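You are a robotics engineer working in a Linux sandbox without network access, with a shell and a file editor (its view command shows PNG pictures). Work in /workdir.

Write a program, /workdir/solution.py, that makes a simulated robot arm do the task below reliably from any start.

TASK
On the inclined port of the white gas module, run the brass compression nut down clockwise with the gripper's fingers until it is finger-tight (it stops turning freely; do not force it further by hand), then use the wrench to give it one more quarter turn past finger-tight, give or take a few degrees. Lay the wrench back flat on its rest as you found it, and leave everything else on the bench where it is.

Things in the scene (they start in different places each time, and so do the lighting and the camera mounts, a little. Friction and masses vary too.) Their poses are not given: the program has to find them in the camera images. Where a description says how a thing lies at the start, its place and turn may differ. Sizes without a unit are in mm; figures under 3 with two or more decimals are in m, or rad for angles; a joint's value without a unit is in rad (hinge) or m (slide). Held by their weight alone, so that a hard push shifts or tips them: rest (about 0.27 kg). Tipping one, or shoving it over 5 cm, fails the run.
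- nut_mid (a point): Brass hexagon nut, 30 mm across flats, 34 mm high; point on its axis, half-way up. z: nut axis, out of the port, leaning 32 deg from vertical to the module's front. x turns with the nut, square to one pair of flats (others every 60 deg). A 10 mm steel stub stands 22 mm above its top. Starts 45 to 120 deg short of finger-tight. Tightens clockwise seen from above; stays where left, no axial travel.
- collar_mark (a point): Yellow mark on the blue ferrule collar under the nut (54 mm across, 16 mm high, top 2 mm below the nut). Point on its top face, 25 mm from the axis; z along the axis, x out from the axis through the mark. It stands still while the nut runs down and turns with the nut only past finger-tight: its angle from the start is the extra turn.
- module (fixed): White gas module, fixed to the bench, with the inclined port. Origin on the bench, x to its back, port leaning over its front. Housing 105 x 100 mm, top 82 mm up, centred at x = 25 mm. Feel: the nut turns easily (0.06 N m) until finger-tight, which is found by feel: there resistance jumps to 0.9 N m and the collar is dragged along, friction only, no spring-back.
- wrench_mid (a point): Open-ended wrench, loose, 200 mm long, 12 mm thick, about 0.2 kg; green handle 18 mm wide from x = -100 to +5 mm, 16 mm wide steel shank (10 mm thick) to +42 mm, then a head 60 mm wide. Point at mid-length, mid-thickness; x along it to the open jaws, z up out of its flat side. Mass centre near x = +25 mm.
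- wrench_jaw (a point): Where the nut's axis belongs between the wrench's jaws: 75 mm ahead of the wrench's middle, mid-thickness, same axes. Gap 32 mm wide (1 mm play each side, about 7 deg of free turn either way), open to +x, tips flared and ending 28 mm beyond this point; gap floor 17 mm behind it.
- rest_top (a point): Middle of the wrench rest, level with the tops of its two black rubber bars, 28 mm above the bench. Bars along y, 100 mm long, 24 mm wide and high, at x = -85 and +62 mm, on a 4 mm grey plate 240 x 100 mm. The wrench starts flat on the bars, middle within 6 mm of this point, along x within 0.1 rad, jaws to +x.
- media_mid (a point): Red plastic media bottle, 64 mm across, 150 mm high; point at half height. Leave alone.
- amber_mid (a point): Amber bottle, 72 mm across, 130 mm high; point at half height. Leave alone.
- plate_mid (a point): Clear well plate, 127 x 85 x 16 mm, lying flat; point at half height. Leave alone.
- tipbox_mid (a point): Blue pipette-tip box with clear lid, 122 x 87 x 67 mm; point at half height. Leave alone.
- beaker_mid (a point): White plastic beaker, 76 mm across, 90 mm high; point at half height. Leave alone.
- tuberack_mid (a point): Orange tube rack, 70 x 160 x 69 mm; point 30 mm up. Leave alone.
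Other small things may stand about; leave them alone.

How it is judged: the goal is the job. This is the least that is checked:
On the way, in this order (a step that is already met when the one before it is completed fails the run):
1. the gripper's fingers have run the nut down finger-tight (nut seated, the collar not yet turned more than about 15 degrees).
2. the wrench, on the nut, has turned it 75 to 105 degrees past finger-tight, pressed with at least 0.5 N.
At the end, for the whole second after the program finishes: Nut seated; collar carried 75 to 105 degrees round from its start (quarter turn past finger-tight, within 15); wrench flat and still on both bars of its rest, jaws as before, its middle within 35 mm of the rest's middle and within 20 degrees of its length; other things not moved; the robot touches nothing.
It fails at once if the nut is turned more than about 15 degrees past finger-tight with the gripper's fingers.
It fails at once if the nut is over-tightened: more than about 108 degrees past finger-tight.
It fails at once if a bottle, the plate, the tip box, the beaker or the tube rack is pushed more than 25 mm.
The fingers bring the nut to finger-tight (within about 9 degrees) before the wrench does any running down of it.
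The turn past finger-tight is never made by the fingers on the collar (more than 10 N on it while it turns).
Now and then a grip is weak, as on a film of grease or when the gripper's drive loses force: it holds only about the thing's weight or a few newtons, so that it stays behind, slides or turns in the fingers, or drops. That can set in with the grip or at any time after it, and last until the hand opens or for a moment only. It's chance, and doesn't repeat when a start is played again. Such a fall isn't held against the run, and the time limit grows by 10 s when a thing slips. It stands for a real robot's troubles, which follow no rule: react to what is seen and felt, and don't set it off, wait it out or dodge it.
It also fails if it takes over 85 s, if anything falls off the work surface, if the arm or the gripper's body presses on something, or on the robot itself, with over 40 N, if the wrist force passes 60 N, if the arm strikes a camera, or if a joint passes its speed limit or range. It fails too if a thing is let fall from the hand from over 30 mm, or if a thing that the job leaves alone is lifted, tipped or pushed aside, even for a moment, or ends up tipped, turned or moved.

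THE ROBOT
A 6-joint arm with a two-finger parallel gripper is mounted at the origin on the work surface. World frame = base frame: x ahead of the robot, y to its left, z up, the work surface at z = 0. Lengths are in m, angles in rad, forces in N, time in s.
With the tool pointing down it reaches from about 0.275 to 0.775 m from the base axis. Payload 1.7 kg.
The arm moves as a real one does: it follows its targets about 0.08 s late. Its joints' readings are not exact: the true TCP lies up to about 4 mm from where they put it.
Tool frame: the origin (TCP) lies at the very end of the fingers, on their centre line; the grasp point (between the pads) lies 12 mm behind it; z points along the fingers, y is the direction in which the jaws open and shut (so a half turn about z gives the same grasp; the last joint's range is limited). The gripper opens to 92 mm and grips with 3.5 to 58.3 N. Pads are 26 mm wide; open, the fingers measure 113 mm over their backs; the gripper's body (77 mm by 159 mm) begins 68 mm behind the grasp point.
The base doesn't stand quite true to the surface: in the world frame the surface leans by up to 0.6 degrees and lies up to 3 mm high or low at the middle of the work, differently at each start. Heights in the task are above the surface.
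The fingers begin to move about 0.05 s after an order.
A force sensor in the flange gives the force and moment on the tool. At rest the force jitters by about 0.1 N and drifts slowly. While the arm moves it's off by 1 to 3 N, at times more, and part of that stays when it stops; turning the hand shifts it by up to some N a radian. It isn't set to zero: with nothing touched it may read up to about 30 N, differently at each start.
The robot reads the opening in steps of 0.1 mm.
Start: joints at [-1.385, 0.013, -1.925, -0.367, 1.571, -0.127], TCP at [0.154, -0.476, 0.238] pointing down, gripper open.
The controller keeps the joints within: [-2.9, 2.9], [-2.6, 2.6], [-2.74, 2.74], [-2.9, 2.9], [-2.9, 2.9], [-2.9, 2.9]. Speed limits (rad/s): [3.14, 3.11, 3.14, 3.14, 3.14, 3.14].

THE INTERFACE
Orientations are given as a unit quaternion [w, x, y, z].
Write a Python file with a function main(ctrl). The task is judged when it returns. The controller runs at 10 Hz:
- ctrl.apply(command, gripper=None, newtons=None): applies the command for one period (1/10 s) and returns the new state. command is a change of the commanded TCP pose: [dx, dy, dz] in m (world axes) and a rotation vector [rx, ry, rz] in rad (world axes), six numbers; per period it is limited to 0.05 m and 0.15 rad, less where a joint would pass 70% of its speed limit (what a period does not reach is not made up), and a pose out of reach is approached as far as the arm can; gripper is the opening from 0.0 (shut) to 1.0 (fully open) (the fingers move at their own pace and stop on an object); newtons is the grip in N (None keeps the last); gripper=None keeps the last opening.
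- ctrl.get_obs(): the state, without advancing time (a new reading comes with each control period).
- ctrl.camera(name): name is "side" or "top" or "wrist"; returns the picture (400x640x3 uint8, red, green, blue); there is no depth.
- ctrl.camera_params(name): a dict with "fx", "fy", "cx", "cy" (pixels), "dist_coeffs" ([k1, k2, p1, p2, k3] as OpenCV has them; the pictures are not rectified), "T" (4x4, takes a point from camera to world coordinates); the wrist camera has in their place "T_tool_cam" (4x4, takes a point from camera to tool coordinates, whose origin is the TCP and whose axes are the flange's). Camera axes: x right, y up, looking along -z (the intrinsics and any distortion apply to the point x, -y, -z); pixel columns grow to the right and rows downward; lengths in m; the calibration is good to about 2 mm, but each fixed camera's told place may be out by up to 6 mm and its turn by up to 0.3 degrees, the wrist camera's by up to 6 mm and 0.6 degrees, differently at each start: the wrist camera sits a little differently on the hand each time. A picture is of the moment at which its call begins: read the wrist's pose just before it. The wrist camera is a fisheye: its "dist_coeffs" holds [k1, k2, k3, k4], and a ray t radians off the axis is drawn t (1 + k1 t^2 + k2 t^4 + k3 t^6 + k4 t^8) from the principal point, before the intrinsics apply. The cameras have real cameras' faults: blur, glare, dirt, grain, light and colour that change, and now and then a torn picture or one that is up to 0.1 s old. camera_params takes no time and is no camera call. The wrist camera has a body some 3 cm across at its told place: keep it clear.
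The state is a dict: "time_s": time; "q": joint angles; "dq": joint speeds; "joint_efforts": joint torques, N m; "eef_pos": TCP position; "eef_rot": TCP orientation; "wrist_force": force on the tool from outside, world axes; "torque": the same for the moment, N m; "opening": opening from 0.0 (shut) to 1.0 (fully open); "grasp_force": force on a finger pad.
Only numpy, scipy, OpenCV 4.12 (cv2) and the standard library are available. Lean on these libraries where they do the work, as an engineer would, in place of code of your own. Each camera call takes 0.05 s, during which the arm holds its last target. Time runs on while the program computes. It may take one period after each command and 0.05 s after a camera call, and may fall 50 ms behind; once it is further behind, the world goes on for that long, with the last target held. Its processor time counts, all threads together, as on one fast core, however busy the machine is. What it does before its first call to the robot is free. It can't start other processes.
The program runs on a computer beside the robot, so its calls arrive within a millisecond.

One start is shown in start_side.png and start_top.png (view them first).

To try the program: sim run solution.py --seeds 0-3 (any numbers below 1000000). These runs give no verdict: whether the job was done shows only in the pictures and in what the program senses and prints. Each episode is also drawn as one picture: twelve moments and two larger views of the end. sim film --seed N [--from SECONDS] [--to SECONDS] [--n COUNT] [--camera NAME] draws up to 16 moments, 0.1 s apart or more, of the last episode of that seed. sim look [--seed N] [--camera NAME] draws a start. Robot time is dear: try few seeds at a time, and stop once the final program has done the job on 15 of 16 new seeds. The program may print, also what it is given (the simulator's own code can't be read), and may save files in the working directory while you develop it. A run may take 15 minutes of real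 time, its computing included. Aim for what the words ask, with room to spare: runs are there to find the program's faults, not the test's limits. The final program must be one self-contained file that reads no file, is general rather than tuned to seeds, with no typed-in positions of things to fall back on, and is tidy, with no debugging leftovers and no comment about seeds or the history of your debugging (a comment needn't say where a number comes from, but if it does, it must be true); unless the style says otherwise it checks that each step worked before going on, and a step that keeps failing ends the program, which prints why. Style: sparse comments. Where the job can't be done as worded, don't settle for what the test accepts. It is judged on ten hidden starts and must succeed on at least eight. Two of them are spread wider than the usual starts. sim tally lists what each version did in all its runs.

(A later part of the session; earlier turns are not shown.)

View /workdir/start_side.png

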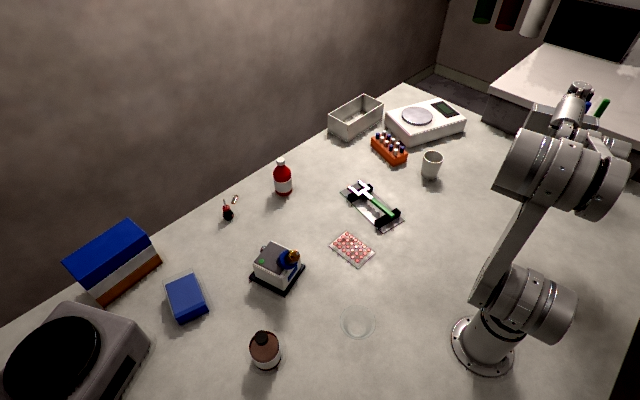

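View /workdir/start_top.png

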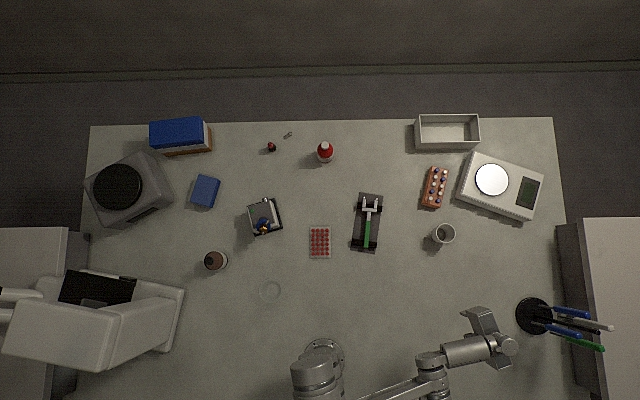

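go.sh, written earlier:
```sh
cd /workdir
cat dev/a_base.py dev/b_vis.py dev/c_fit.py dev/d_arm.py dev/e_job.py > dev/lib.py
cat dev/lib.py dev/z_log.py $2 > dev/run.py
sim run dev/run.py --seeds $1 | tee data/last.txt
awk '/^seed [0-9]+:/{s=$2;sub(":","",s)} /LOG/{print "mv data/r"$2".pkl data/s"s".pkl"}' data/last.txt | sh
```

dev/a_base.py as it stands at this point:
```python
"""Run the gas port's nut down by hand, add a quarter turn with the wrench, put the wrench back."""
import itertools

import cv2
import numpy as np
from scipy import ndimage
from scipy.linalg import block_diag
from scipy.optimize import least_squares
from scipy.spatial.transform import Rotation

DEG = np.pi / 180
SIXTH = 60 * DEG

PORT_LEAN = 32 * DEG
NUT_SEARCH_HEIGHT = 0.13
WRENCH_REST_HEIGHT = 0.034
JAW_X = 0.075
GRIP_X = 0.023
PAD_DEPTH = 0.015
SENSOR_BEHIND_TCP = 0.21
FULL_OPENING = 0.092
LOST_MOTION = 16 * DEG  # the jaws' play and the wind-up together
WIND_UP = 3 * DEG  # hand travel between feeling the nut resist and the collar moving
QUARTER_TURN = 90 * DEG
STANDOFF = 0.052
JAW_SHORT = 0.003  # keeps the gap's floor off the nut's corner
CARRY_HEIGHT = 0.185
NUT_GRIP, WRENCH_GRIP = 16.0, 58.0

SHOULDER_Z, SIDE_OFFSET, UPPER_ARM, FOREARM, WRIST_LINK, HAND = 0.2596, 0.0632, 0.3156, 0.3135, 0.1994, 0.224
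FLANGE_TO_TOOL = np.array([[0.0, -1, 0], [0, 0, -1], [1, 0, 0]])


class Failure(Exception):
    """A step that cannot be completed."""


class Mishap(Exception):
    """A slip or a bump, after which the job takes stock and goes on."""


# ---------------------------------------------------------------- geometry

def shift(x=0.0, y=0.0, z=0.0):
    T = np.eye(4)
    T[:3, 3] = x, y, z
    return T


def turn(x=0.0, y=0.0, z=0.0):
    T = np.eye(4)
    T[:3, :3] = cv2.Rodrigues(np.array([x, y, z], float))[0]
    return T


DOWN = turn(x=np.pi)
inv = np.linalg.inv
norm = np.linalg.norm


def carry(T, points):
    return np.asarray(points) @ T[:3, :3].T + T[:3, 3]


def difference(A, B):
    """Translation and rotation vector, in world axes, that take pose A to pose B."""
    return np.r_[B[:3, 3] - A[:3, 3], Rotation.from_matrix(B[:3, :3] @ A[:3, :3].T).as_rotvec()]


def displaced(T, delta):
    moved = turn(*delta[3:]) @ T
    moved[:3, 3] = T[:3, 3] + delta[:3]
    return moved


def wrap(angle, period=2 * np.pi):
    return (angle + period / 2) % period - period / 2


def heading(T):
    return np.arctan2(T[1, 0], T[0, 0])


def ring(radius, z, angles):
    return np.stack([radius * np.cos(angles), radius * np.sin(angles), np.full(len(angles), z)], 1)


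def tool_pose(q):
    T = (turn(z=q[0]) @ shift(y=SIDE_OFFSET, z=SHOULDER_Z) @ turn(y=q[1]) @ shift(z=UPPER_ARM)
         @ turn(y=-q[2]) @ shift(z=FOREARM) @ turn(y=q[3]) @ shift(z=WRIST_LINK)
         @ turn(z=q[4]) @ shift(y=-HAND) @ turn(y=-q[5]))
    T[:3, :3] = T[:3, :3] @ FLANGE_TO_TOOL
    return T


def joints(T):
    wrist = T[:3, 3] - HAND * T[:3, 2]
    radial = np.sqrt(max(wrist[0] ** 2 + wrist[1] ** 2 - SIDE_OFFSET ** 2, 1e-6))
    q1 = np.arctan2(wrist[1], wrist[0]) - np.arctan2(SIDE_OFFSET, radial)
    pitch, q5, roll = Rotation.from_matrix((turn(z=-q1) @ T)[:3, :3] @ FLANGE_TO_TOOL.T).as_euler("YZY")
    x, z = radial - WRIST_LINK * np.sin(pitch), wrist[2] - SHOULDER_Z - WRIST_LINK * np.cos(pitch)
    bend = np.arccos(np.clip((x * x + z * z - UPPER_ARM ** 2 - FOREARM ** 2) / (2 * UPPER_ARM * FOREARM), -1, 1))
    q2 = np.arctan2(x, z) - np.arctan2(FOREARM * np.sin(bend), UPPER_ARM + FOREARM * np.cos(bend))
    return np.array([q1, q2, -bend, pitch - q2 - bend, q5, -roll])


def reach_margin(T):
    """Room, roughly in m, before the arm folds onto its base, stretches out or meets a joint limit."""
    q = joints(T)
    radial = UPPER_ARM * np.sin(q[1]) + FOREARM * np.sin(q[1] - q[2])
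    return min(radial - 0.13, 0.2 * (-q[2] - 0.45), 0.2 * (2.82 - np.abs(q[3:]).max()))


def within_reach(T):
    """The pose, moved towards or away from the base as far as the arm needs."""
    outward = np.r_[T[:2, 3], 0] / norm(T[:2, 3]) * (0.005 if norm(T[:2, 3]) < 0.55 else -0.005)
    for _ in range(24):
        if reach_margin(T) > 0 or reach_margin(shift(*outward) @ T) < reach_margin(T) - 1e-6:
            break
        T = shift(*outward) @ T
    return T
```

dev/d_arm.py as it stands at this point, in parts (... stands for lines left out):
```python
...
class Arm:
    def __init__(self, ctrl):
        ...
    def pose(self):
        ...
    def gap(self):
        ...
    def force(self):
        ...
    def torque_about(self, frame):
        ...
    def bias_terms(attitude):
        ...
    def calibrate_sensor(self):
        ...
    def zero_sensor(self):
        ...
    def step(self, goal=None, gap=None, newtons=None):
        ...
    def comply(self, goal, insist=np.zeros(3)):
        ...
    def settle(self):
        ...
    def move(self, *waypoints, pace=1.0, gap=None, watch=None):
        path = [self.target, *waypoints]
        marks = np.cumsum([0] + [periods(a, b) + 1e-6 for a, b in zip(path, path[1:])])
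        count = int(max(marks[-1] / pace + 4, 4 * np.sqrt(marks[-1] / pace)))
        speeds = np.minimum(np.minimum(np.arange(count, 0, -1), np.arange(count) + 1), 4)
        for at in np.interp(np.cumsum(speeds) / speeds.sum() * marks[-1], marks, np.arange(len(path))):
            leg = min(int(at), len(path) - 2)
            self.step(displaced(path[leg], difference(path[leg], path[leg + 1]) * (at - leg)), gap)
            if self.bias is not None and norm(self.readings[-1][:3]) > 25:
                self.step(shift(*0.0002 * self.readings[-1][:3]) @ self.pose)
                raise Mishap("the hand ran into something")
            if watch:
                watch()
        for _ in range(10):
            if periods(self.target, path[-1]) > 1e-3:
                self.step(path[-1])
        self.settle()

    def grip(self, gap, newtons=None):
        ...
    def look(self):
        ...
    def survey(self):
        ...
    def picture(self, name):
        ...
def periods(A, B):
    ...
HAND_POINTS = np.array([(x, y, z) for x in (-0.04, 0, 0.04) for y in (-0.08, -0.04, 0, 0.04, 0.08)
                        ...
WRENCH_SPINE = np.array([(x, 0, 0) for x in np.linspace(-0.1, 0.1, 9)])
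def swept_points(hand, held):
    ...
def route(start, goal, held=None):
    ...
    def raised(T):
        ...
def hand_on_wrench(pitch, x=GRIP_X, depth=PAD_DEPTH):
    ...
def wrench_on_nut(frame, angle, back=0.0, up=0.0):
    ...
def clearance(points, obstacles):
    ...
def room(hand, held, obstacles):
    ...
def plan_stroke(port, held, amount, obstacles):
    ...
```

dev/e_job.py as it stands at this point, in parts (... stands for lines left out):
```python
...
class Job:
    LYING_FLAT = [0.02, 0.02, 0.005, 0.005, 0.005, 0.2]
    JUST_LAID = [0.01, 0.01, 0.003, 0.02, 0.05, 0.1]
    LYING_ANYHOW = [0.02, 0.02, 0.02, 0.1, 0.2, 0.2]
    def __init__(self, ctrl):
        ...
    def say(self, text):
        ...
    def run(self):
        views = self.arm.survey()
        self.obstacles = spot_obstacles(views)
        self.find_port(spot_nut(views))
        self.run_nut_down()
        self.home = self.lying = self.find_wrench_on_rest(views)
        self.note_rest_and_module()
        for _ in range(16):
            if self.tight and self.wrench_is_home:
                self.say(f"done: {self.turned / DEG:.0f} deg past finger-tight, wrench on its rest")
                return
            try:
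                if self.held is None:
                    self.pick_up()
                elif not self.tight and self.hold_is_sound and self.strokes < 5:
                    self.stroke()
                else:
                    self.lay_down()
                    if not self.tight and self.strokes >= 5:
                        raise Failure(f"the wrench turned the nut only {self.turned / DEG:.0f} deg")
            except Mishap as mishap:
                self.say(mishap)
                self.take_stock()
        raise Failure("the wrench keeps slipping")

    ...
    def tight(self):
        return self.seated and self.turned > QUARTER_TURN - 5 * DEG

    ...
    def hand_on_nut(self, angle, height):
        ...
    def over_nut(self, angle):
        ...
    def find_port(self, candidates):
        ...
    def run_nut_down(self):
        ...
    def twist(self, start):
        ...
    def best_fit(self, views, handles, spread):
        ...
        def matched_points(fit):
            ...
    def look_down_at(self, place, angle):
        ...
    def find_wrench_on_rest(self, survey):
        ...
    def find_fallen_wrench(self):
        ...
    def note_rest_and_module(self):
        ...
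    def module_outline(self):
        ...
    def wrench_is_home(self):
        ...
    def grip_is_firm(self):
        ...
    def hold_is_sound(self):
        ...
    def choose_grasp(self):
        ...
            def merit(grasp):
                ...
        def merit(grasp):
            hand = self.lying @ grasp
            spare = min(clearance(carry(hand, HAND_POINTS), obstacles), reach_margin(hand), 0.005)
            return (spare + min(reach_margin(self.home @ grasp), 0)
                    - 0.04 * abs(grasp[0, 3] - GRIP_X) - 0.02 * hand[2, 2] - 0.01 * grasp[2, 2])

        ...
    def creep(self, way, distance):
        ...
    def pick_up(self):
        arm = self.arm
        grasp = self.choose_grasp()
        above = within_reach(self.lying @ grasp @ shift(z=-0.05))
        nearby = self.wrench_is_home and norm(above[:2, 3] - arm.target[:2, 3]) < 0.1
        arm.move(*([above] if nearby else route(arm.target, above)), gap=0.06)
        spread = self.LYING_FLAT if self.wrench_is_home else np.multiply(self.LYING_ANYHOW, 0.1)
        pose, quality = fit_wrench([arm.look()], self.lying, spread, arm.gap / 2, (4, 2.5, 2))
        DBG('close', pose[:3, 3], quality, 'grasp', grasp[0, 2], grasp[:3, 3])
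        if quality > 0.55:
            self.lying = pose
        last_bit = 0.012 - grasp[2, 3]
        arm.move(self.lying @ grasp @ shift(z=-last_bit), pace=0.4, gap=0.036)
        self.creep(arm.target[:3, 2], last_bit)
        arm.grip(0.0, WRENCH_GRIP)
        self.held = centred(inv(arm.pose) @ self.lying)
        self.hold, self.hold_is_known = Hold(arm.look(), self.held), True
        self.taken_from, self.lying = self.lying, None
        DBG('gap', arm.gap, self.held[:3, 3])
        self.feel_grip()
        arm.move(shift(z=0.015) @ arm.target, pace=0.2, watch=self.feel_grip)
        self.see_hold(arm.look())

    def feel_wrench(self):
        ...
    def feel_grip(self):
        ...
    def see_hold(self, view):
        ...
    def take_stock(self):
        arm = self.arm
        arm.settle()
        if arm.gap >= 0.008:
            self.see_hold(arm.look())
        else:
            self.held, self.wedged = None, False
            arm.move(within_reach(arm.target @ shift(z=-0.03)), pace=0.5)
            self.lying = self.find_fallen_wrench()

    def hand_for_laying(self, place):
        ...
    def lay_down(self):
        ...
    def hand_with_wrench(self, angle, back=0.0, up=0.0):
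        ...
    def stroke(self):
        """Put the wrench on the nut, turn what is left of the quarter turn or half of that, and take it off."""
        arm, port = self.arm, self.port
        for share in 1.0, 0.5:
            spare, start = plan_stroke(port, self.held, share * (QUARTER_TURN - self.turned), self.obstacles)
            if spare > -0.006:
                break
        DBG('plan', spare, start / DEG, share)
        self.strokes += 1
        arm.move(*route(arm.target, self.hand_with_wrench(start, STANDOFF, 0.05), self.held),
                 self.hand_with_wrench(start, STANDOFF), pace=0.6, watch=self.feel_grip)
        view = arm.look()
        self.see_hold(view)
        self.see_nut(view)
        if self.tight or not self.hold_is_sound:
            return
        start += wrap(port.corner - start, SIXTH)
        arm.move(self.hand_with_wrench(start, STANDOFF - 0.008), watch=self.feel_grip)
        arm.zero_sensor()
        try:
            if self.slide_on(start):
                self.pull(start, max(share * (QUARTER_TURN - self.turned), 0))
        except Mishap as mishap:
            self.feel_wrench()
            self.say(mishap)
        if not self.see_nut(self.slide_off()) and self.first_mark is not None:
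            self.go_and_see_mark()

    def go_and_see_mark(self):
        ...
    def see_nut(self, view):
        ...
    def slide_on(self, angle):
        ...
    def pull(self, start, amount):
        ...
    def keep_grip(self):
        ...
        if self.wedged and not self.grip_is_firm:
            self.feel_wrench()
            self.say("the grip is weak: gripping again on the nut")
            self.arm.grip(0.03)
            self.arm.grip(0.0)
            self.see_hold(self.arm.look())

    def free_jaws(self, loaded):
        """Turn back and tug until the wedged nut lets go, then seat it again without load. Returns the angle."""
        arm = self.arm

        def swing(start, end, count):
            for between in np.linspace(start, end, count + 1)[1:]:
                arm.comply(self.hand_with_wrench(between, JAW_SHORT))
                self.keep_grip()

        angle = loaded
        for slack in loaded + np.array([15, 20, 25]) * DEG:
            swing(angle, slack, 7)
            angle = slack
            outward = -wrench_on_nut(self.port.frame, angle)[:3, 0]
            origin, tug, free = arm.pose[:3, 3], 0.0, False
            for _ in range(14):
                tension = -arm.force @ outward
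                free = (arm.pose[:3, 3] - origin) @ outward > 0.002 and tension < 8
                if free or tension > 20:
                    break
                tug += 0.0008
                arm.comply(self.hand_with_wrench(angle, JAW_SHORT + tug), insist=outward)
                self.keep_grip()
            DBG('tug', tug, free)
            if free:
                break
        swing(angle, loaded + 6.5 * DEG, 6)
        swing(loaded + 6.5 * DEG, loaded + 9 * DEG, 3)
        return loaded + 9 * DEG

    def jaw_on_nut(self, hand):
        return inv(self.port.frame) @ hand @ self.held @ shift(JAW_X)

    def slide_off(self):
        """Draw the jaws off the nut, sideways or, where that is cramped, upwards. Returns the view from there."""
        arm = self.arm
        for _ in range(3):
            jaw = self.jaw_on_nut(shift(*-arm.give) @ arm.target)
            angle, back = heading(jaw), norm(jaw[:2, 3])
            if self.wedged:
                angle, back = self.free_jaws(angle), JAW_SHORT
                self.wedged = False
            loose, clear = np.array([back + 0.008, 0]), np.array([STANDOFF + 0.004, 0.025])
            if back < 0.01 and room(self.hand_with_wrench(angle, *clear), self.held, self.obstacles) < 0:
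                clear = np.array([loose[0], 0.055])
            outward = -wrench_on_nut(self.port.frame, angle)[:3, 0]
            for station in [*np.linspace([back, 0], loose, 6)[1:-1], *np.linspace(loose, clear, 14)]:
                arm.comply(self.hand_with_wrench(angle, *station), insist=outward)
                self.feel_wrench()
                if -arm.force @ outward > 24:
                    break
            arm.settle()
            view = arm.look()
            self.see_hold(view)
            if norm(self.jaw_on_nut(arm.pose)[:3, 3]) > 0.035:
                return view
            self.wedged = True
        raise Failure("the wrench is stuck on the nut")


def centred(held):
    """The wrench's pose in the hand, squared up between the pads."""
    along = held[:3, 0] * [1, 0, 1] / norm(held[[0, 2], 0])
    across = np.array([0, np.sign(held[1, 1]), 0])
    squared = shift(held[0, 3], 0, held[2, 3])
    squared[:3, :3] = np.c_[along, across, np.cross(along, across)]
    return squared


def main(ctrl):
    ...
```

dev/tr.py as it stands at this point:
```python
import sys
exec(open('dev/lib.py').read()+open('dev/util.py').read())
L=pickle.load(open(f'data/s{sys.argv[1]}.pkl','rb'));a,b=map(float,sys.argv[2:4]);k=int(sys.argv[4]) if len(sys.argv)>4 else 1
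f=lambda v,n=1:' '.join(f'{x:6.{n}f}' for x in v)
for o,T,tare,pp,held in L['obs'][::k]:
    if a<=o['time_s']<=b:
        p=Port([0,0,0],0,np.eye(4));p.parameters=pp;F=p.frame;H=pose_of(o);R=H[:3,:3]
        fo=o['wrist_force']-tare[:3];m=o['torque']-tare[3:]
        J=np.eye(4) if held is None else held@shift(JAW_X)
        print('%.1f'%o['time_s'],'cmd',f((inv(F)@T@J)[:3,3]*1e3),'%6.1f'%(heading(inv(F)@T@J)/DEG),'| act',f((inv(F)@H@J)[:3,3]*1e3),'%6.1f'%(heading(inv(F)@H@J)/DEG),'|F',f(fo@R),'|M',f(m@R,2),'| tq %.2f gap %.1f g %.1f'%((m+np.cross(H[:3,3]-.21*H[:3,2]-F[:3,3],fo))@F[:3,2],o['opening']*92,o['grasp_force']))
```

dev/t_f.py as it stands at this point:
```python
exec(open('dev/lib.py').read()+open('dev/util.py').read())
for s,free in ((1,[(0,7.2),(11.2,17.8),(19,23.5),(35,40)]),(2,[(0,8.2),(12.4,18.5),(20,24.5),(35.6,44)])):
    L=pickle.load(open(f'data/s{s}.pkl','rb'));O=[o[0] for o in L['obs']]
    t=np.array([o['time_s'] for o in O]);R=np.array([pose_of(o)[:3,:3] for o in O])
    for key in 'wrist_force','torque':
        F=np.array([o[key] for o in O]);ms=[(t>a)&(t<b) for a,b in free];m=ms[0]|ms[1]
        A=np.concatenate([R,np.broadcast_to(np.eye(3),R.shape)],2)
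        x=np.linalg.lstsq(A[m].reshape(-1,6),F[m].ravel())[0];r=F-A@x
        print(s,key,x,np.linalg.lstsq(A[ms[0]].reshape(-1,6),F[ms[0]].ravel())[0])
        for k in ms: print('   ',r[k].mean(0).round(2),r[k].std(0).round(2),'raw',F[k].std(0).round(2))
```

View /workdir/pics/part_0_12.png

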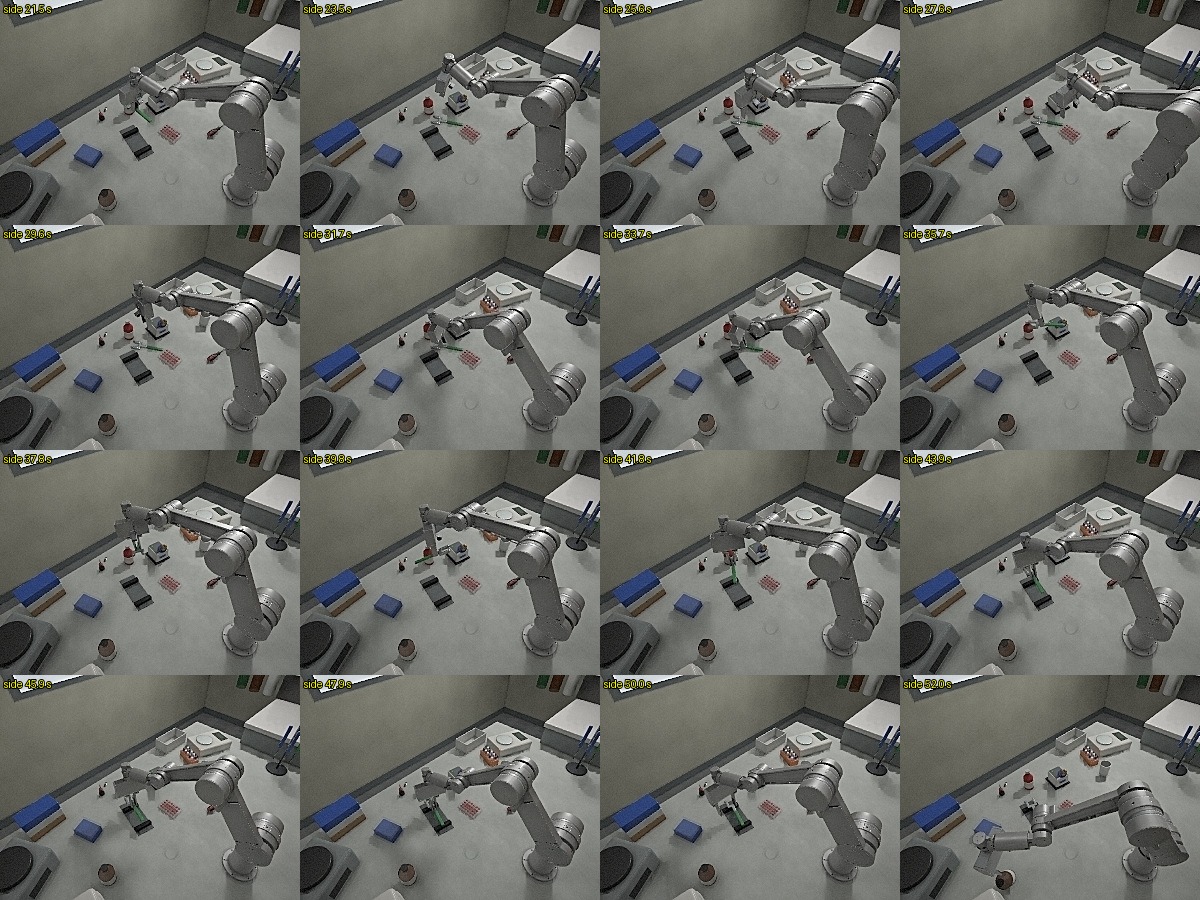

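```bash
cd /workdir; python3 - <<'E'
exec(open('dev/ed.py').read())
ed('a_base',("WIND_UP = 3 *","WIND_UP = 3.5 *"),("NUT_GRIP, W","LAST_STROKE_TIME = 62.0\nNUT_GRIP, W"))
ed('d_arm',("        path = [self.target, *waypoints]\n",'''        path = [self.target]
        for waypoint in waypoints:
            # Long turns go by the joints, so that the last one stays within its range.
            a, b = joints(path[-1]), joints(waypoint)
            if abs(b[5] - a[5]) > 2.5:
                path += [tool_pose(q) for q in np.linspace(a, b, 5)[1:-1]]
            path.append(waypoint)
'''))
ed('e_job',
(("    def free_jaws","    def jaw_on_nut"),'''    def free_jaws(self, loaded):
        """Free the nut that the load has wedged in the jaws, then seat it again lightly. Returns the angle."""
        arm = self.arm
        # Tugging back and to the left while turning back unloads the corner that has to slide.
        tug_way = np.array([-0.85, 0.53, 0])

        def go(angle, tug):
            way = wrench_on_nut(self.port.frame, angle)[:3, :3] @ tug_way
            arm.comply(shift(*way * tug) @ self.hand_with_wrench(angle, JAW_SHORT), insist=way * (tug > 0))
            self.keep_grip()
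            return -arm.force @ way

        def nut_depth():
            return inv(self.jaw_on_nut(arm.pose))[0, 3]

        for angle in loaded + np.arange(1, 6) * 1.6 * DEG:
            tension = go(angle, 0)
        depth, tug = nut_depth(), 0.0
        while nut_depth() < depth + 0.003 and angle < loaded + 30 * DEG:
            angle, tug = angle + 0.8 * DEG, tug + 0.0009 * (tension < 27)
            tension = go(angle, tug)
        DBG('tug', tug, (angle - loaded) / DEG)
        self.wedged = False
        for station in [*np.linspace([angle, tug], [loaded + 10 * DEG, 0], 5)[1:],
                        *((loaded + slack * DEG, 0) for slack in (8, 6.5, 6.5, 8, 9))]:
            go(*station)
        return loaded + 9 * DEG

'''),
(("    def slide_off","def centred"),'''    @property
    def on_nut(self):
        return norm(self.jaw_on_nut(self.arm.pose)[:3, 3]) < 0.03

    def slide_off(self):
        """Draw the jaws off the nut, sideways or, where that is cramped, upwards, and check the turn."""
        arm = self.arm
        jaw = self.jaw_on_nut(shift(*-arm.give) @ arm.target)
        angle, back = heading(jaw), norm(jaw[:2, 3])
        if self.wedged:
            angle, back = self.free_jaws(angle), JAW_SHORT
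        loose, clear = np.array([back + 0.008, 0]), np.array([STANDOFF + 0.004, 0.025])
        if back < 0.01 and room(self.hand_with_wrench(angle, *clear), self.held, self.obstacles) < 0:
            clear = np.array([loose[0], 0.055])
        outward = -wrench_on_nut(self.port.frame, angle)[:3, 0]
        for station in [*np.linspace([back, 0], loose, 6)[1:-1], *np.linspace(loose, clear, 14)]:
            arm.comply(self.hand_with_wrench(angle, *station), insist=outward)
            self.feel_wrench()
            if -arm.force @ outward > 24:
                break
        arm.settle()
        view = arm.look()
        self.see_hold(view)
        if not self.on_nut and not self.see_nut(view) and self.first_mark is not None:
            self.go_and_see_mark()


'''),
('''        if not self.see_nut(self.slide_off()) and self.first_mark is not None:
            self.go_and_see_mark()
''',"        self.slide_off()\n"),
("                elif not self.tight and self.hold",'''                elif self.on_nut:
                    self.say("the wrench is still on the nut")
                    self.wedged = True
                    self.slide_off()
                elif not self.tight and self.hold'''),
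("        return self.seated and self.turned > QUARTER_TURN - 5 * DEG\n",'''        allowance = 5.5 * DEG if self.arm.state["time_s"] < LAST_STROKE_TIME else 12 * DEG
        return self.seated and self.turned > QUARTER_TURN - allowance
'''),
('''        arm.move(shift(z=0.015) @ arm.target, pace=0.2, watch=self.feel_grip)
        self.see_hold(arm.look())
''','''        if not self.on_nut:
            arm.move(shift(z=0.015) @ arm.target, pace=0.2, watch=self.feel_grip)
            self.see_hold(arm.look())
'''),
("        if arm.gap >= 0.008:","        if self.held is not None and arm.gap >= 0.008:"),
("- 0.02 * hand[2, 2] - 0.01 * grasp[2, 2])","- 0.02 * hand[2, 2] + 0.004 * grasp[0, 0])"),
('raise Failure("the wrench keeps slipping")','raise Failure("the wrench keeps slipping or catching")'),
)
E
sh dev/go.sh 12 dev/w_drop.py | grep -v -e "\] port" -e "\] gap" -e "wrench \[" -e felt; sh dev/go.sh 11,19,30,22 | grep -v -e "\] port" -e "\] gap" -e "wrench \[" -e "\] felt"
```

```text
seed 12: ran (72.16 s, 1.81 s of it while the program computed)
  peaks (forces smoothed over 0.04 s; joint_speed as a share of its limit): {'wrist_N': 23.25, 'joint_speed': 0.52}
  printed:
      6.3 s  nut at [ 0.613 -0.125  0.128], outline match 0.90
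       [13.5] seen 0.9436619718309859 -53.25583091421226 [ 0.6125 -0.1248  0.1295] 5.8643062867009474
     13.6 s  finger-tight after 97 deg
       [16.4] close [0.5631 0.159  0.0343] 0.9428571428571428 grasp 0.0 [ 0.023  0.    -0.015]
       [20.1] hold 0.832018 0.8320180177688599 [0. 0. 0.]
       [20.1] plan 0.013425842890611175 126.74416908578773 1.0
       [22.2] INJECT drop
     22.3 s  the grip is weak
       [29.4] close [ 0.6197 -0.0012  0.0064] 0.9316239316239316 grasp -0.25881904510252074 [ 0.0213  0.     -0.0065]
       [32.7] hold 0.8648613 0.8648613095283508 [0. 0. 0.]
       [35.8] hold 0.50833964 0.5083396434783936 [0. 0. 0.]
       [38.3] down [0.0009 0.0002 0.0017]
       [40.3] home 0.9642857142857143 [ 1.1272 -0.7442  1.7005 -0.2027 -1.0078 -0.917 ]
       [41.3] close [0.5638 0.1577 0.0332] 0.8857142857142857 grasp 0.0 [ 0.023  0.    -0.015]
       [44.9] hold 0.8038276 0.8038275837898254 [0. 0. 0.]
       [44.9] plan 0.013425842890611175 126.74416908578773 1.0
       [49.6] hold 0.51026267 0.5201095616585689 [0.5    0.     1.5001]
       [49.6] seen 0.8823529411764706 behind -0.7402825111214988 [-1.2099  2.3438  0.57  ]
       [50.5] insert
       [52.7] on [ 1.8794 -2.4572  0.4184] [0. 0. 0.] [ 0.1772 -0.3477  0.0874]
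       [54.1] bite -16.754191435140015
       [58.9] pulled [1.6636 0.7919 0.3174] 89.99262598907427
       [60.3] tug 0.0081 15.200000000000012
       [63.2] hold 0.57470465 0.5762965550422668 [0.5 0.  0. ]
       [63.2] seen 0.9438202247191011 behind 1.13502193932488 [ 3.0199 -1.8127  0.7763]
       [66.3] hold 0.5954779 0.5954778790473938 [0. 0. 0.]
       [68.7] down [ 0.     -0.0002  0.0006]
       [70.7] home 0.9857142857142858 [ 0.7236 -1.4221  2.0717 -0.2231 -0.9833 -0.6617]
     70.7 s  done: 90 deg past finger-tight, wrench on its rest
    LOG 170641
seed 12 drawn, picture: /workdir/pics/film_18_12.png
1 run
seed 11: ran (49.7 s, 1.15 s of it while the program computed)
  peaks (forces smoothed over 0.04 s; joint_speed as a share of its limit): {'wrist_N': 21.06, 'joint_speed': 0.48}
  printed:
      7.2 s  nut at [0.566 0.251 0.123], outline match 0.94
       [14.1] seen 0.9402985074626866 -96.07691461991767 [0.5653 0.2513 0.123 ] 6.178465552059927
     14.2 s  finger-tight after 97 deg
       [17.6] close [ 0.4531 -0.2582  0.0309] 0.8623853211009175 grasp 0.0 [ 0.023  0.    -0.015]
       [21.1] hold 0.9046439 0.9046438932418823 [0. 0. 0.]
       [21.1] plan 0.012826185588091288 143.9230853800823 1.0
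       [26.0] hold 0.60201883 0.613051573968597 [0.     0.     1.5001]
       [26.0] seen 0.9 behind -0.849674719790815 [-1.9244  1.4057  0.9207]
       [26.0] mark -0.9999999999999887 felt 0.0 backed off -1.8496747197908037
       [26.9] insert
       [29.1] on [ 2.4506 -1.9396  0.3353] [0. 0. 0.] [-0.6891 -0.6687  0.465 ]
       [30.6] bite -17.7616462998912
       [35.4] pulled [ 0.5515  2.9209 -2.085 ] 89.7515035959757
       [37.0] tug 0.009899999999999999 16.80000000000001
       [39.9] hold 0.52325875 0.5232587456703186 [0. 0. 0.]
       [39.9] seen 0.9213483146067416 behind 3.066732381658818 [2.9027 0.3062 0.3039]
       [39.9] mark 88.00000000000001 felt 89.7515035959757 backed off 1.3152287856831284
       [43.6] hold 0.680548 0.6805480122566223 [0. 0. 0.]
       [46.2] down [ 0.0016 -0.0013  0.0007]
       [48.2] home 1.0 [ 3.8081 -1.0277  0.4255  0.0985 -0.4273 -0.2302]
     48.2 s  done: 88 deg past finger-tight, wrench on its rest
    LOG 354433
seed 19: ran (47.8 s, 1.25 s of it while the program computed)
  peaks (forces smoothed over 0.04 s; joint_speed as a share of its limit): {'wrist_N': 22.3, 'joint_speed': 0.53}
  printed:
      6.3 s  nut at [ 0.447 -0.109  0.125], outline match 0.92
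       [12.6] seen 0.9154929577464789 -70.03366078727917 [ 0.4471 -0.1086  0.1263] 5.532693728822025
     12.8 s  finger-tight after 74 deg
       [16.0] close [0.5168 0.2346 0.036 ] 0.888 grasp -0.4067366430758002 [ 0.0169  0.     -0.0137]
       [19.5] hold 0.6801988 0.6801987886428833 [0. 0. 0.]
       [19.5] plan 0.006995846049260078 109.96633921272083 1.0
       [24.3] hold 0.5647083 0.5703746547698975 [-0.5  0.   0. ]
       [24.3] seen 0.9136690647482014 behind -1.0244977219401465 [-1.6726  2.0397  2.4604]
       [25.2] insert
       [27.4] on [ 1.1908 -2.8492  0.3932] [0. 0. 0.] [ 0.3192 -0.3681  0.4812]
       [28.9] bite -17.770316914359285
       [33.7] pulled [ 0.9342 -2.8867  1.4909] 89.95755367150159
       [35.7] tug 0.013499999999999998 20.000000000000007
       [38.6] hold 0.03625 0.4739004595986236 [  0.       0.     -16.0012]
       [38.6] seen 0.9425287356321839 behind 1.00679307061758 [ 1.7437 -2.3632 -1.6695]
       [41.9] hold 0.39847824 0.407700162981406 [  0.       0.     -14.5011]
       [44.4] down [0.0011 0.0001 0.004 ]
       [46.4] home 0.9571428571428572 [ 0.54   -1.0525  1.5895 -0.0725 -1.1864 -0.6317]
     46.4 s  done: 90 deg past finger-tight, wrench on its rest
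    LOG 415983
seed 30: ran (49.98 s, 1.23 s of it while the program computed)
  peaks (forces smoothed over 0.04 s; joint_speed as a share of its limit): {'wrist_N': 19.61, 'joint_speed': 0.49}
  printed:
      7.1 s  nut at [0.524 0.295 0.123], outline match 0.88
       [14.2] seen 0.9117647058823529 -115.66309264530578 [0.5231 0.2952 0.1242] 5.82939970166106
     14.4 s  finger-tight after 87 deg
       [17.8] close [ 0.5719 -0.2647  0.0341] 0.8899082568807339 grasp 0.0 [ 0.023  0.    -0.015]
       [21.4] hold 0.90855056 0.9085505604743958 [0. 0. 0.]
       [21.4] plan -0.0009658975282450322 124.33690735469419 1.0
       [26.1] hold 0.56205106 0.5672415962219238 [-0.5  0.   0. ]
       [26.1] seen 0.8811881188118812 behind -0.006778708456145653 [-2.6938  2.2646  0.5651]
       [26.1] mark 1.0000000000000395 felt 0.0 backed off 0.9932212915438939
       [27.0] insert
       [29.2] on [ 1.7504 -2.5565  0.3946] [0. 0. 0.] [ 0.7115  0.3659 -0.3923]
       [30.7] bite -17.773367643955183
       [35.4] pulled [2.0598 4.2082 2.1215] 45.0554634447159
       [36.8] tug 0.0081 15.200000000000008
       [39.7] hold 0.56670207 0.588681923907114 [ 0.      0.     -2.5002]
       [39.7] seen 0.898876404494382 behind 13.522601836174928 [ 3.5192 -0.0127  0.861 ]
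       [39.7] mark 90.0 felt 45.0554634447159 backed off -1.532861608540962
       [44.0] hold 0.6125976 0.6125975847244263 [0. 0. 0.]
       [46.5] down [ 0.0003 -0.0004  0.001 ]
       [48.5] home 0.9714285714285714 [ 1.7907 -0.033   1.6002  0.0522 -1.1507 -0.2166]
     48.5 s  done: 90 deg past finger-tight, wrench on its rest
    LOG 310373
seed 22: ran (48.4 s, 1.25 s of it while the program computed)
  peaks (forces smoothed over 0.04 s; joint_speed as a share of its limit): {'wrist_N': 16.87, 'joint_speed': 0.49}
  printed:
      6.4 s  nut at [ 0.673 -0.069  0.124], outline match 0.92
       [13.3] seen 0.9130434782608695 -102.70815885869696 [ 0.6726 -0.07    0.1255] 6.056292504420323
     13.5 s  finger-tight after 91 deg
       [16.4] close [0.5553 0.2197 0.0308] 0.9292035398230089 grasp -0.20791169081775934 [ 0.0199  0.     -0.0147]
       [20.0] hold 0.84155446 0.8415544629096985 [0. 0. 0.]
       [20.0] plan 0.013057659679032496 137.29184114130302 1.0
       [24.9] hold 0.5607066 0.5643837725884395 [0.5    0.     1.5001]
       [24.9] seen 0.9555555555555556 behind -0.22934631234630398 [-2.4778  0.7219  0.7111]
       [24.9] mark 0.0 felt 0.0 backed off -0.22934631234630398
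       [25.9] insert
       [28.1] on [ 2.1552 -2.0948  0.3388] [0. 0. 0.] [-0.5431 -1.0047 -0.1807]
       [29.6] bite -17.70893240497315
       [34.4] pulled [2.9431 4.2904 1.104 ] 90.04079684618817
       [36.1] tug 0.010799999999999999 17.600000000000012
       [39.0] hold 0.4853157 0.48923942205972254 [0.5    0.     1.5001]
       [39.0] seen 0.9658119658119658 behind 0.12622269749387555 [2.4118 1.4243 1.1829]
       [39.0] mark 90.0 felt 90.04079684618817 backed off 0.08542585130569703
       [42.3] hold 0.6825956 0.6888556754357296 [0.5    0.     1.5001]
       [45.0] down [ 0.0006 -0.0001 -0.0001]
       [47.0] home 0.9642857142857143 [ 0.7735  0.2811  0.3482 -0.2554  0.8011  0.0273]
     47.0 s  done: 90 deg past finger-tight, wrench on its rest
    LOG 335508
seed 11 drawn, picture: /workdir/pics/film_22_11.png
seed 19 drawn, picture: /workdir/pics/film_22_19.png
seed 22 drawn, picture: /workdir/pics/film_22_22.png
seed 30 drawn, picture: /workdir/pics/film_22_30.png
4 run
```

```bash
cd /workdir; python3 dev/tr.py 30 29 40 4; echo; python3 dev/tr.py 19 27 33.6 6; python3 dev/tr.py 19 33.7 38.6 2
cat > dev/t_f.py <<'E'
exec(open('dev/lib.py').read()+open('dev/util.py').read())
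np.set_printoptions(precision=2)
for s in (9,10,11,12,19,22,30):
    L=pickle.load(open(f'data/s{s}.pkl','rb'));O=[o[0] for o in L['obs']]
    R=np.array([pose_of(o)[:3,:3] for o in O]);M=np.array([o['torque'] for o in O]);g=np.array([o['grasp_force'] for o in O]);t=np.array([o['time_s'] for o in O])
    A=np.array([Arm.bias_terms(r)[3:,6:] for r in R]);held=np.array([o[4] is not None for o in L['obs']])
    far=np.array([o[3] is not None and norm(o[0]['eef_pos']-o[3][:3])>.085 for o in L['obs']])
    for nm,m,rc in (('early',t<5.5,.01),('early0',t<5.5,1e-6),('tolift',(g==0)&(t<17),.01),('all',(g==0)|(held&far),.01)):
        x,_,_,sv=np.linalg.lstsq(A[m].reshape(-1,9),M[m].ravel(),rcond=rc);r=M-A@x
        print(s,nm,x,round(sv[-1]/sv[0],3),np.abs(r[held&far]).max(0),r[m].std(0))
E
python3 dev/t_f.py
```

```text
29.1 cmd    1.7   -2.5    0.0  124.3 | act    1.8   -2.6    0.4  124.4 |F    0.2    0.3    0.9 |M   0.52   0.38   0.01 | tq 0.00 gap 15.6 g 58.0
29.5 cmd    1.6   -2.6   -0.0  121.3 | act    1.6   -2.1    0.8  122.1 |F    0.8    0.7    0.4 |M   0.54   0.33   0.03 | tq 0.01 gap 15.6 g 58.0
29.9 cmd    1.4   -2.7   -0.0  117.3 | act    1.3   -2.0    0.8  118.1 |F   -0.0    0.1    0.1 |M   0.47   0.24   0.03 | tq -0.02 gap 15.6 g 58.0
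30.3 cmd    1.3   -2.5   -0.0  113.3 | act    1.6   -2.3    0.7  114.0 |F    2.7    3.3    0.9 |M   0.07   0.70  -0.04 | tq 0.22 gap 15.7 g 58.0
30.7 cmd    1.4   -2.1   -0.0  109.3 | act    1.8   -2.1    0.6  110.1 |F    3.0    4.0   -0.1 |M  -0.05   0.71  -0.44 | tq 0.67 gap 15.7 g 58.1
31.1 cmd    1.5   -1.4   -0.0  101.3 | act    2.0   -2.1    0.5  102.7 |F    3.4    3.6   -1.0 |M   0.11   0.85  -0.74 | tq 0.94 gap 15.7 g 58.3
31.5 cmd    1.3   -0.4    0.4   93.3 | act    2.2   -2.5    0.3   94.6 |F    6.4    0.1   -1.7 |M   0.58   1.32  -0.83 | tq 0.85 gap 15.7 g 58.4
31.9 cmd    1.0    0.5    0.7   85.3 | act    2.1   -2.4    0.3   86.6 |F    4.2    0.4   -1.2 |M   0.66   0.73  -0.81 | tq 0.84 gap 15.7 g 58.4
32.3 cmd    0.7    1.0    0.8   77.3 | act    1.9   -2.4    0.3   78.5 |F    2.4    0.4   -1.1 |M   0.62   0.42  -0.77 | tq 0.79 gap 15.6 g 58.4
32.7 cmd    0.4    1.2    0.9   69.3 | act    1.8   -2.4    0.3   70.5 |F    2.9    1.1   -1.2 |M   0.53   0.29  -0.71 | tq 0.77 gap 15.6 g 58.3
33.1 cmd    0.1    1.5    1.0   61.3 | act    1.6   -2.4    0.3   62.5 |F    1.0    2.2    0.2 |M   0.43   0.11  -0.66 | tq 0.78 gap 15.6 g 58.3
33.5 cmd   -0.2    1.7    1.0   53.3 | act    1.5   -2.3    0.3   54.5 |F    1.4    1.5   -0.7 |M   0.35   0.04  -0.60 | tq 0.68 gap 15.6 g 58.3
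33.9 cmd   -0.5    2.0    1.0   45.3 | act    1.3   -2.3    0.3   46.5 |F    1.8    1.9   -0.3 |M   0.24  -0.05  -0.51 | tq 0.61 gap 15.6 g 58.3
34.3 cmd   -0.6    2.3    1.0   37.3 | act    1.2   -2.2    0.2   38.4 |F    0.5    1.2    0.2 |M   0.09  -0.07  -0.49 | tq 0.55 gap 15.7 g 58.3
34.7 cmd   -0.3    2.7    0.9   29.3 | act    0.9   -2.2    0.5   30.4 |F    4.6    1.9    1.8 |M   0.04   0.59  -0.42 | tq 0.53 gap 15.7 g 58.3
35.1 cmd    0.1    3.1    0.6   21.3 | act    1.0   -2.1    0.3   22.4 |F    1.4    2.4    0.5 |M   0.00   0.01  -0.37 | tq 0.49 gap 15.7 g 58.3
35.5 cmd    0.2    2.8    0.7   19.3 | act    0.9   -1.3    0.2   17.9 |F   -0.8    9.2   -1.7 |M  -1.51  -0.55   0.23 | tq 0.24 gap 15.7 g 58.0
35.9 cmd    0.9    0.5    1.6   25.7 | act    0.6   -1.0   -0.1   24.3 |F    0.9    5.1   -3.6 |M  -1.01   0.08   0.87 | tq -0.60 gap 15.7 g 58.1
36.3 cmd   -2.6    0.1    1.4   28.9 | act    0.1   -1.2    1.1   27.9 |F   12.2    6.8    9.3 |M  -0.98   1.49   0.87 | tq -0.50 gap 15.7 g 58.1
36.7 cmd   -6.2   -0.2   -0.9   32.1 | act   -2.1   -2.0    0.8   31.0 |F   -0.4   10.7   -5.2 |M  -1.86  -0.08   0.97 | tq -0.38 gap 15.7 g 58.1
37.1 cmd   -1.1   -1.2   -0.0   29.0 | act   -4.2   -3.7   -2.0   29.8 |F    1.1    2.5   -1.2 |M  -0.13  -0.31   0.54 | tq -0.40 gap 15.7 g 58.0
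37.5 cmd    0.8   -1.1   -0.2   24.2 | act   -0.2   -2.1   -0.8   24.3 |F   -1.5   -0.1    4.7 |M   0.44  -0.96   0.16 | tq -0.17 gap 15.6 g 58.0
37.9 cmd   -1.9   -3.2   -1.0   26.7 | act    1.2   -1.0    1.2   26.7 |F   -0.6    2.7    2.7 |M  -0.16  -0.76   0.56 | tq -0.42 gap 15.7 g 58.0
38.3 cmd   -9.3   -7.0    0.9   26.7 | act   -6.5   -5.2    0.4   26.8 |F    2.5   -2.0    1.8 |M   0.45  -0.11   0.36 | tq -0.47 gap 15.6 g 58.0
38.7 cmd  -21.6  -13.2    8.5   26.7 | act  -20.5  -12.7    6.4   26.8 |F    0.4   -0.8    0.4 |M   0.39  -0.39   0.37 | tq -0.42 gap 15.6 g 58.0
39.1 cmd  -34.0  -19.4   16.2   26.7 | act  -31.2  -19.9   14.9   26.6 |F    1.1   -1.3    0.5 |M   0.41  -0.40   0.41 | tq -0.52 gap 15.6 g 58.0
39.5 cmd  -46.4  -25.6   23.9   26.7 | act  -43.9  -25.1   23.0   26.7 |F    1.0   -0.7   -0.0 |M   0.42  -0.39   0.41 | tq -0.48 gap 15.6 g 58.0

27.3 cmd    1.0   -2.8    0.0  108.9 | act    1.2   -2.9    0.4  109.0 |F    0.2    0.2   -0.1 |M   0.39   0.40  -0.12 | tq -0.05 gap 15.7 g 58.0
27.9 cmd    0.8   -2.9    0.0  103.9 | act    0.9   -3.2    0.3  104.6 |F   -0.5    1.0   -0.4 |M   0.39   0.35  -0.13 | tq -0.06 gap 15.7 g 58.0
28.5 cmd    0.4   -3.0    0.0   97.9 | act    0.8   -3.1    0.4   98.7 |F    0.1    0.2    0.9 |M   0.39   0.33  -0.35 | tq 0.15 gap 15.7 g 58.0
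29.1 cmd    0.0   -3.0    0.0   89.9 | act    0.8   -2.9    0.5   91.4 |F    0.8    3.0    0.1 |M  -0.40   0.44  -0.85 | tq 0.87 gap 15.7 g 58.1
29.7 cmd   -0.3   -2.8   -0.1   77.9 | act    0.4   -3.1    0.6   79.5 |F   -0.4    4.0    1.0 |M  -0.35   0.22  -0.88 | tq 0.85 gap 15.7 g 58.2
30.3 cmd   -0.3   -3.7   -0.3   65.9 | act    0.2   -2.5    0.5   67.7 |F   -3.9    3.3    1.4 |M  -0.47  -0.55  -0.86 | tq 0.89 gap 15.7 g 58.2
30.9 cmd   -0.6   -4.3   -0.3   53.9 | act   -0.1   -2.7    0.5   55.7 |F   -1.9    2.7    0.8 |M  -0.44  -0.19  -0.90 | tq 0.93 gap 15.7 g 58.2
31.5 cmd   -1.0   -4.2   -0.3   41.9 | act   -0.4   -2.6    0.5   43.7 |F   -0.4    2.6    0.7 |M  -0.52  -0.16  -0.89 | tq 0.96 gap 15.7 g 58.2
32.1 cmd   -1.1   -4.1   -0.3   29.9 | act   -0.8   -2.5    0.6   31.7 |F    2.3    4.2    0.7 |M  -0.85   0.35  -0.82 | tq 1.00 gap 15.7 g 58.1
32.7 cmd   -0.3   -4.2   -0.4   17.9 | act   -0.9   -2.6    0.3   19.7 |F    0.0    1.6   -2.7 |M  -0.49   0.19  -0.96 | tq 1.04 gap 15.7 g 58.2
33.3 cmd   -0.4   -3.3    0.1    5.9 | act   -0.9   -2.9    0.2    7.4 |F   -1.9   -2.9   -1.5 |M   0.31  -0.26  -1.22 | tq 1.06 gap 15.7 g 58.5
33.7 cmd   -0.8   -2.6    0.4    0.9 | act   -0.9   -2.8    0.5    1.2 |F   -4.2   -3.1    0.7 |M   0.25  -0.72  -1.21 | tq 1.07 gap 15.7 g 58.5
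33.9 cmd   -1.2   -2.4    0.5    4.1 | act   -0.9   -2.9    0.6    2.4 |F   -2.1  -10.8    1.8 |M   1.92  -0.54  -1.03 | tq 0.44 gap 15.7 g 58.3
34.1 cmd   -1.6   -1.1    0.1    7.3 | act   -0.8   -2.7    1.1    5.5 |F   -1.2  -11.2    6.5 |M   2.04  -0.58  -0.75 | tq 0.14 gap 15.7 g 58.1
34.3 cmd   -2.6    0.1   -0.4    9.7 | act   -0.8   -2.4    0.7    8.4 |F   -3.2   -7.4    2.3 |M   1.40  -0.62  -0.54 | tq 0.11 gap 15.7 g 58.0
34.5 cmd   -4.1    0.9   -0.5   11.3 | act   -1.0   -2.1    0.9   10.0 |F    2.6   -4.9    3.9 |M   0.90   0.02  -0.38 | tq 0.11 gap 15.7 g 58.0
34.7 cmd   -5.7    1.7   -1.1   12.9 | act   -1.4   -1.6    0.9   11.9 |F    4.7    3.6    2.8 |M  -0.42   0.76   0.01 | tq 0.07 gap 15.7 g 58.0
34.9 cmd   -7.5    1.9   -1.4   14.5 | act   -1.6   -1.5    0.9   13.5 |F    8.8    4.5    2.4 |M  -0.68   1.33   0.09 | tq 0.09 gap 15.7 g 58.0
35.1 cmd   -9.3    2.1   -1.9   16.1 | act   -1.8   -1.4    1.0   15.1 |F   11.9    6.3    0.8 |M  -0.91   1.93   0.18 | tq 0.06 gap 15.7 g 58.1
35.3 cmd  -11.1    2.3   -2.4   17.7 | act   -2.0   -1.4    1.1   16.6 |F   15.3    7.7    1.0 |M  -1.13   2.50   0.25 | tq 0.06 gap 15.7 g 58.1
35.5 cmd  -12.9    2.3   -3.0   19.3 | act   -2.2   -1.4    1.0   18.2 |F   18.0    9.0   -1.2 |M  -1.35   2.98   0.30 | tq 0.07 gap 15.7 g 58.1
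35.7 cmd  -14.7    2.3   -3.6   20.9 | act   -5.1   -2.4    0.1   19.9 |F    0.2   12.4   -6.5 |M  -1.98   0.21   0.41 | tq 0.16 gap 15.7 g 58.1
35.9 cmd   -8.3    0.8   -2.9   15.9 | act   -8.0   -2.1   -2.1   17.5 |F   -5.0   14.5   -5.9 |M  -2.38  -0.44   0.62 | tq 0.13 gap 15.7 g 58.2
36.1 cmd   -2.1   -2.1   -2.2   10.9 | act   -5.5   -2.3   -2.6   12.6 |F   -3.0    4.3    1.3 |M  -0.66  -0.55   0.07 | tq 0.11 gap 15.7 g 58.0
36.3 cmd   -2.6   -2.2   -2.1    7.4 | act   -4.3   -2.3   -2.7    8.6 |F   -3.7    2.1    0.8 |M  -0.46  -0.74  -0.41 | tq 0.51 gap 15.7 g 58.0
36.5 cmd   -2.9   -2.5   -2.1    8.9 | act   -4.1   -2.2   -2.4    7.8 |F   -2.8    1.2    3.6 |M  -0.23  -0.57  -0.35 | tq 0.38 gap 15.7 g 58.0
36.7 cmd   -4.7   -2.7   -2.5    9.9 | act   -3.4   -2.8   -1.7    9.6 |F   -3.8   -6.4    8.9 |M   1.06  -1.08  -0.62 | tq 0.27 gap 15.7 g 58.1
36.9 cmd   -8.0   -2.6   -3.3    9.9 | act   -3.8   -2.8   -1.5    9.7 |F    4.1   -5.0    7.2 |M   0.84   0.31  -0.52 | tq 0.25 gap 15.7 g 58.1
37.1 cmd  -11.2   -2.6   -4.2    9.9 | act   -4.2   -2.7   -1.5    9.8 |F    9.6   -3.8    5.1 |M   0.63   1.33  -0.49 | tq 0.29 gap 15.7 g 58.0
37.3 cmd  -11.3   -2.3    3.4    9.9 | act   -6.4   -2.7    1.2    9.8 |F    9.6    0.4    6.8 |M  -0.14   1.09  -0.22 | tq 0.26 gap 15.7 g 58.0
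37.5 cmd  -11.2   -2.4   10.7    9.9 | act   -7.1   -2.6    9.0    9.8 |F    8.0    2.0    7.7 |M  -0.32   0.77  -0.16 | tq 0.24 gap 15.7 g 58.0
37.7 cmd  -11.2   -2.6   17.9    9.9 | act   -7.1   -2.8   16.3    9.9 |F    7.2    1.1    8.5 |M  -0.11   0.88  -0.24 | tq 0.25 gap 15.7 g 58.0
37.9 cmd  -11.2   -2.7   25.1    9.9 | act   -7.2   -2.8   23.5    9.9 |F    7.4   -0.1    7.8 |M  -0.07   0.80  -0.25 | tq 0.26 gap 15.7 g 58.0
38.1 cmd  -11.2   -2.7   32.6    9.9 | act   -8.2   -3.0   30.6    9.9 |F    2.0    1.6    4.5 |M  -0.19   0.01  -0.15 | tq 0.18 gap 15.7 g 58.0
38.3 cmd  -11.2   -2.8   40.8    9.9 | act   -9.2   -3.0   38.8    9.9 |F   -0.0   -1.6   -0.3 |M  -0.00  -0.10  -0.13 | tq 0.15 gap 15.7 g 58.0
38.5 cmd  -11.2   -2.8   45.1    9.9 | act   -9.3   -3.0   46.7    9.9 |F   -0.1    0.2    0.1 |M  -0.01  -0.11  -0.15 | tq 0.14 gap 15.7 g 58.0
9 early [-0.11 -0.2   0.05 -0.   -0.03  0.07  0.26 -0.07 -0.66] 0.079 [0.24 0.49 0.1 ] [0.02 0.03 0.02]
9 early0 [-0.11 -0.2   0.05 -0.   -0.03  0.07  0.26 -0.07 -0.66] 0.079 [0.24 0.49 0.1 ] [0.02 0.03 0.02]
9 tolift [-0.07 -0.22  0.06 -0.01 -0.04  0.06  0.26 -0.03 -0.67] 0.077 [0.23 0.49 0.1 ] [0.02 0.02 0.02]
9 all [-0.08 -0.18  0.08 -0.02 -0.04  0.08  0.2  -0.04 -0.82] 0.065 [0.22 0.44 0.08] [0.04 0.08 0.02]
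10 early [ 0.1   0.56  0.23 -0.12  0.14  0.08 -0.58  0.17 -0.79] 0.023 [0.66 2.27 0.29] [0.02 0.03 0.08]
10 early0 [ 0.1   0.56  0.23 -0.12  0.14  0.08 -0.58  0.17 -0.79] 0.023 [0.66 2.27 0.29] [0.02 0.03 0.08]
10 tolift [-0.07  0.57  0.15 -0.2   0.08  0.05 -0.68 -0.05 -0.86] 0.08 [0.72 2.23 0.23] [0.03 0.03 0.08]
10 all [-0.14  0.59  0.1  -0.21  0.18  0.07 -0.65 -0.15 -0.84] 0.085 [0.67 2.17 0.16] [0.09 0.26 0.08]
11 early [ 0.09  0.23  0.    0.02  0.03  0.02 -0.2   0.1  -0.62] 0.018 [0.75 0.99 0.1 ] [0.02 0.02 0.02]
11 early0 [ 0.09  0.23  0.    0.02  0.03  0.02 -0.2   0.1  -0.62] 0.018 [0.75 0.99 0.1 ] [0.02 0.02 0.02]
11 tolift [ 0.    0.11  0.   -0.02  0.02  0.02 -0.11 -0.   -0.6 ] 0.07 [0.76 0.98 0.1 ] [0.02 0.02 0.02]
11 all [ 0.09  0.11 -0.01 -0.01  0.08  0.   -0.08  0.06 -0.63] 0.083 [0.73 0.95 0.07] [0.07 0.1  0.03]
12 early [-0.43 -0.37 -0.12 -0.26  0.23 -0.06  0.44 -0.47 -0.53] 0.072 [0.49 1.89 0.47] [0.03 0.03 0.08]
12 early0 [-0.43 -0.37 -0.12 -0.26  0.23 -0.06  0.44 -0.47 -0.53] 0.072 [0.49 1.89 0.47] [0.03 0.03 0.08]
12 tolift [-0.48 -0.45 -0.1  -0.27  0.25 -0.07  0.53 -0.54 -0.48] 0.068 [0.5  1.88 0.43] [0.03 0.03 0.06]
12 all [-0.13 -0.62 -0.04 -0.25  0.25 -0.09  0.7  -0.15 -0.63] 0.075 [0.44 1.86 0.19] [0.05 0.19 0.1 ]
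19 early [ 0.04  0.1  -0.06  0.05  0.    0.02 -0.14  0.02 -0.73] 0.073 [1.11 3.95 0.27] [0.02 0.02 0.02]
19 early0 [ 0.04  0.1  -0.06  0.05  0.    0.02 -0.14  0.02 -0.73] 0.073 [1.11 3.95 0.27] [0.02 0.02 0.02]
19 tolift [ 0.01  0.03 -0.09  0.04 -0.01  0.   -0.09 -0.02 -0.71] 0.103 [1.11 3.94 0.26] [0.03 0.02 0.02]
19 all [ 0.06  0.09 -0.05  0.06  0.09  0.04 -0.1   0.06 -0.73] 0.092 [1.1  3.89 0.27] [0.11 0.37 0.04]
22 early [-0.08  0.14  0.18 -0.04  0.03 -0.02 -0.29  0.23 -0.83] 0.061 [0.92 3.1  0.14] [0.02 0.02 0.02]
22 early0 [-0.08  0.14  0.18 -0.04  0.03 -0.02 -0.29  0.23 -0.83] 0.061 [0.92 3.1  0.14] [0.02 0.02 0.02]
22 tolift [-0.14  0.18  0.15 -0.08  0.01 -0.02 -0.37  0.14 -0.84] 0.083 [0.91 3.08 0.12] [0.02 0.03 0.03]
22 all [-0.14  0.23  0.16 -0.14  0.07  0.   -0.39  0.08 -0.86] 0.096 [0.9  3.04 0.14] [0.07 0.22 0.03]
30 early [ 0.24  0.24  0.06  0.11  0.07 -0.04 -0.15  0.02 -0.87] 0.023 [0.57 1.1  0.48] [0.02 0.03 0.05]
30 early0 [ 0.24  0.24  0.06  0.11  0.07 -0.04 -0.15  0.02 -0.87] 0.023 [0.57 1.1  0.48] [0.02 0.03 0.05]
30 tolift [ 0.33  0.4   0.02  0.12 -0.04 -0.06 -0.4   0.19 -0.89] 0.072 [0.63 1.1  0.42] [0.04 0.03 0.05]
30 all [ 0.06  0.6  -0.04  0.05  0.03 -0.05 -0.6  -0.19 -0.87] 0.084 [0.59 1.04 0.19] [0.07 0.13 0.08]
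```

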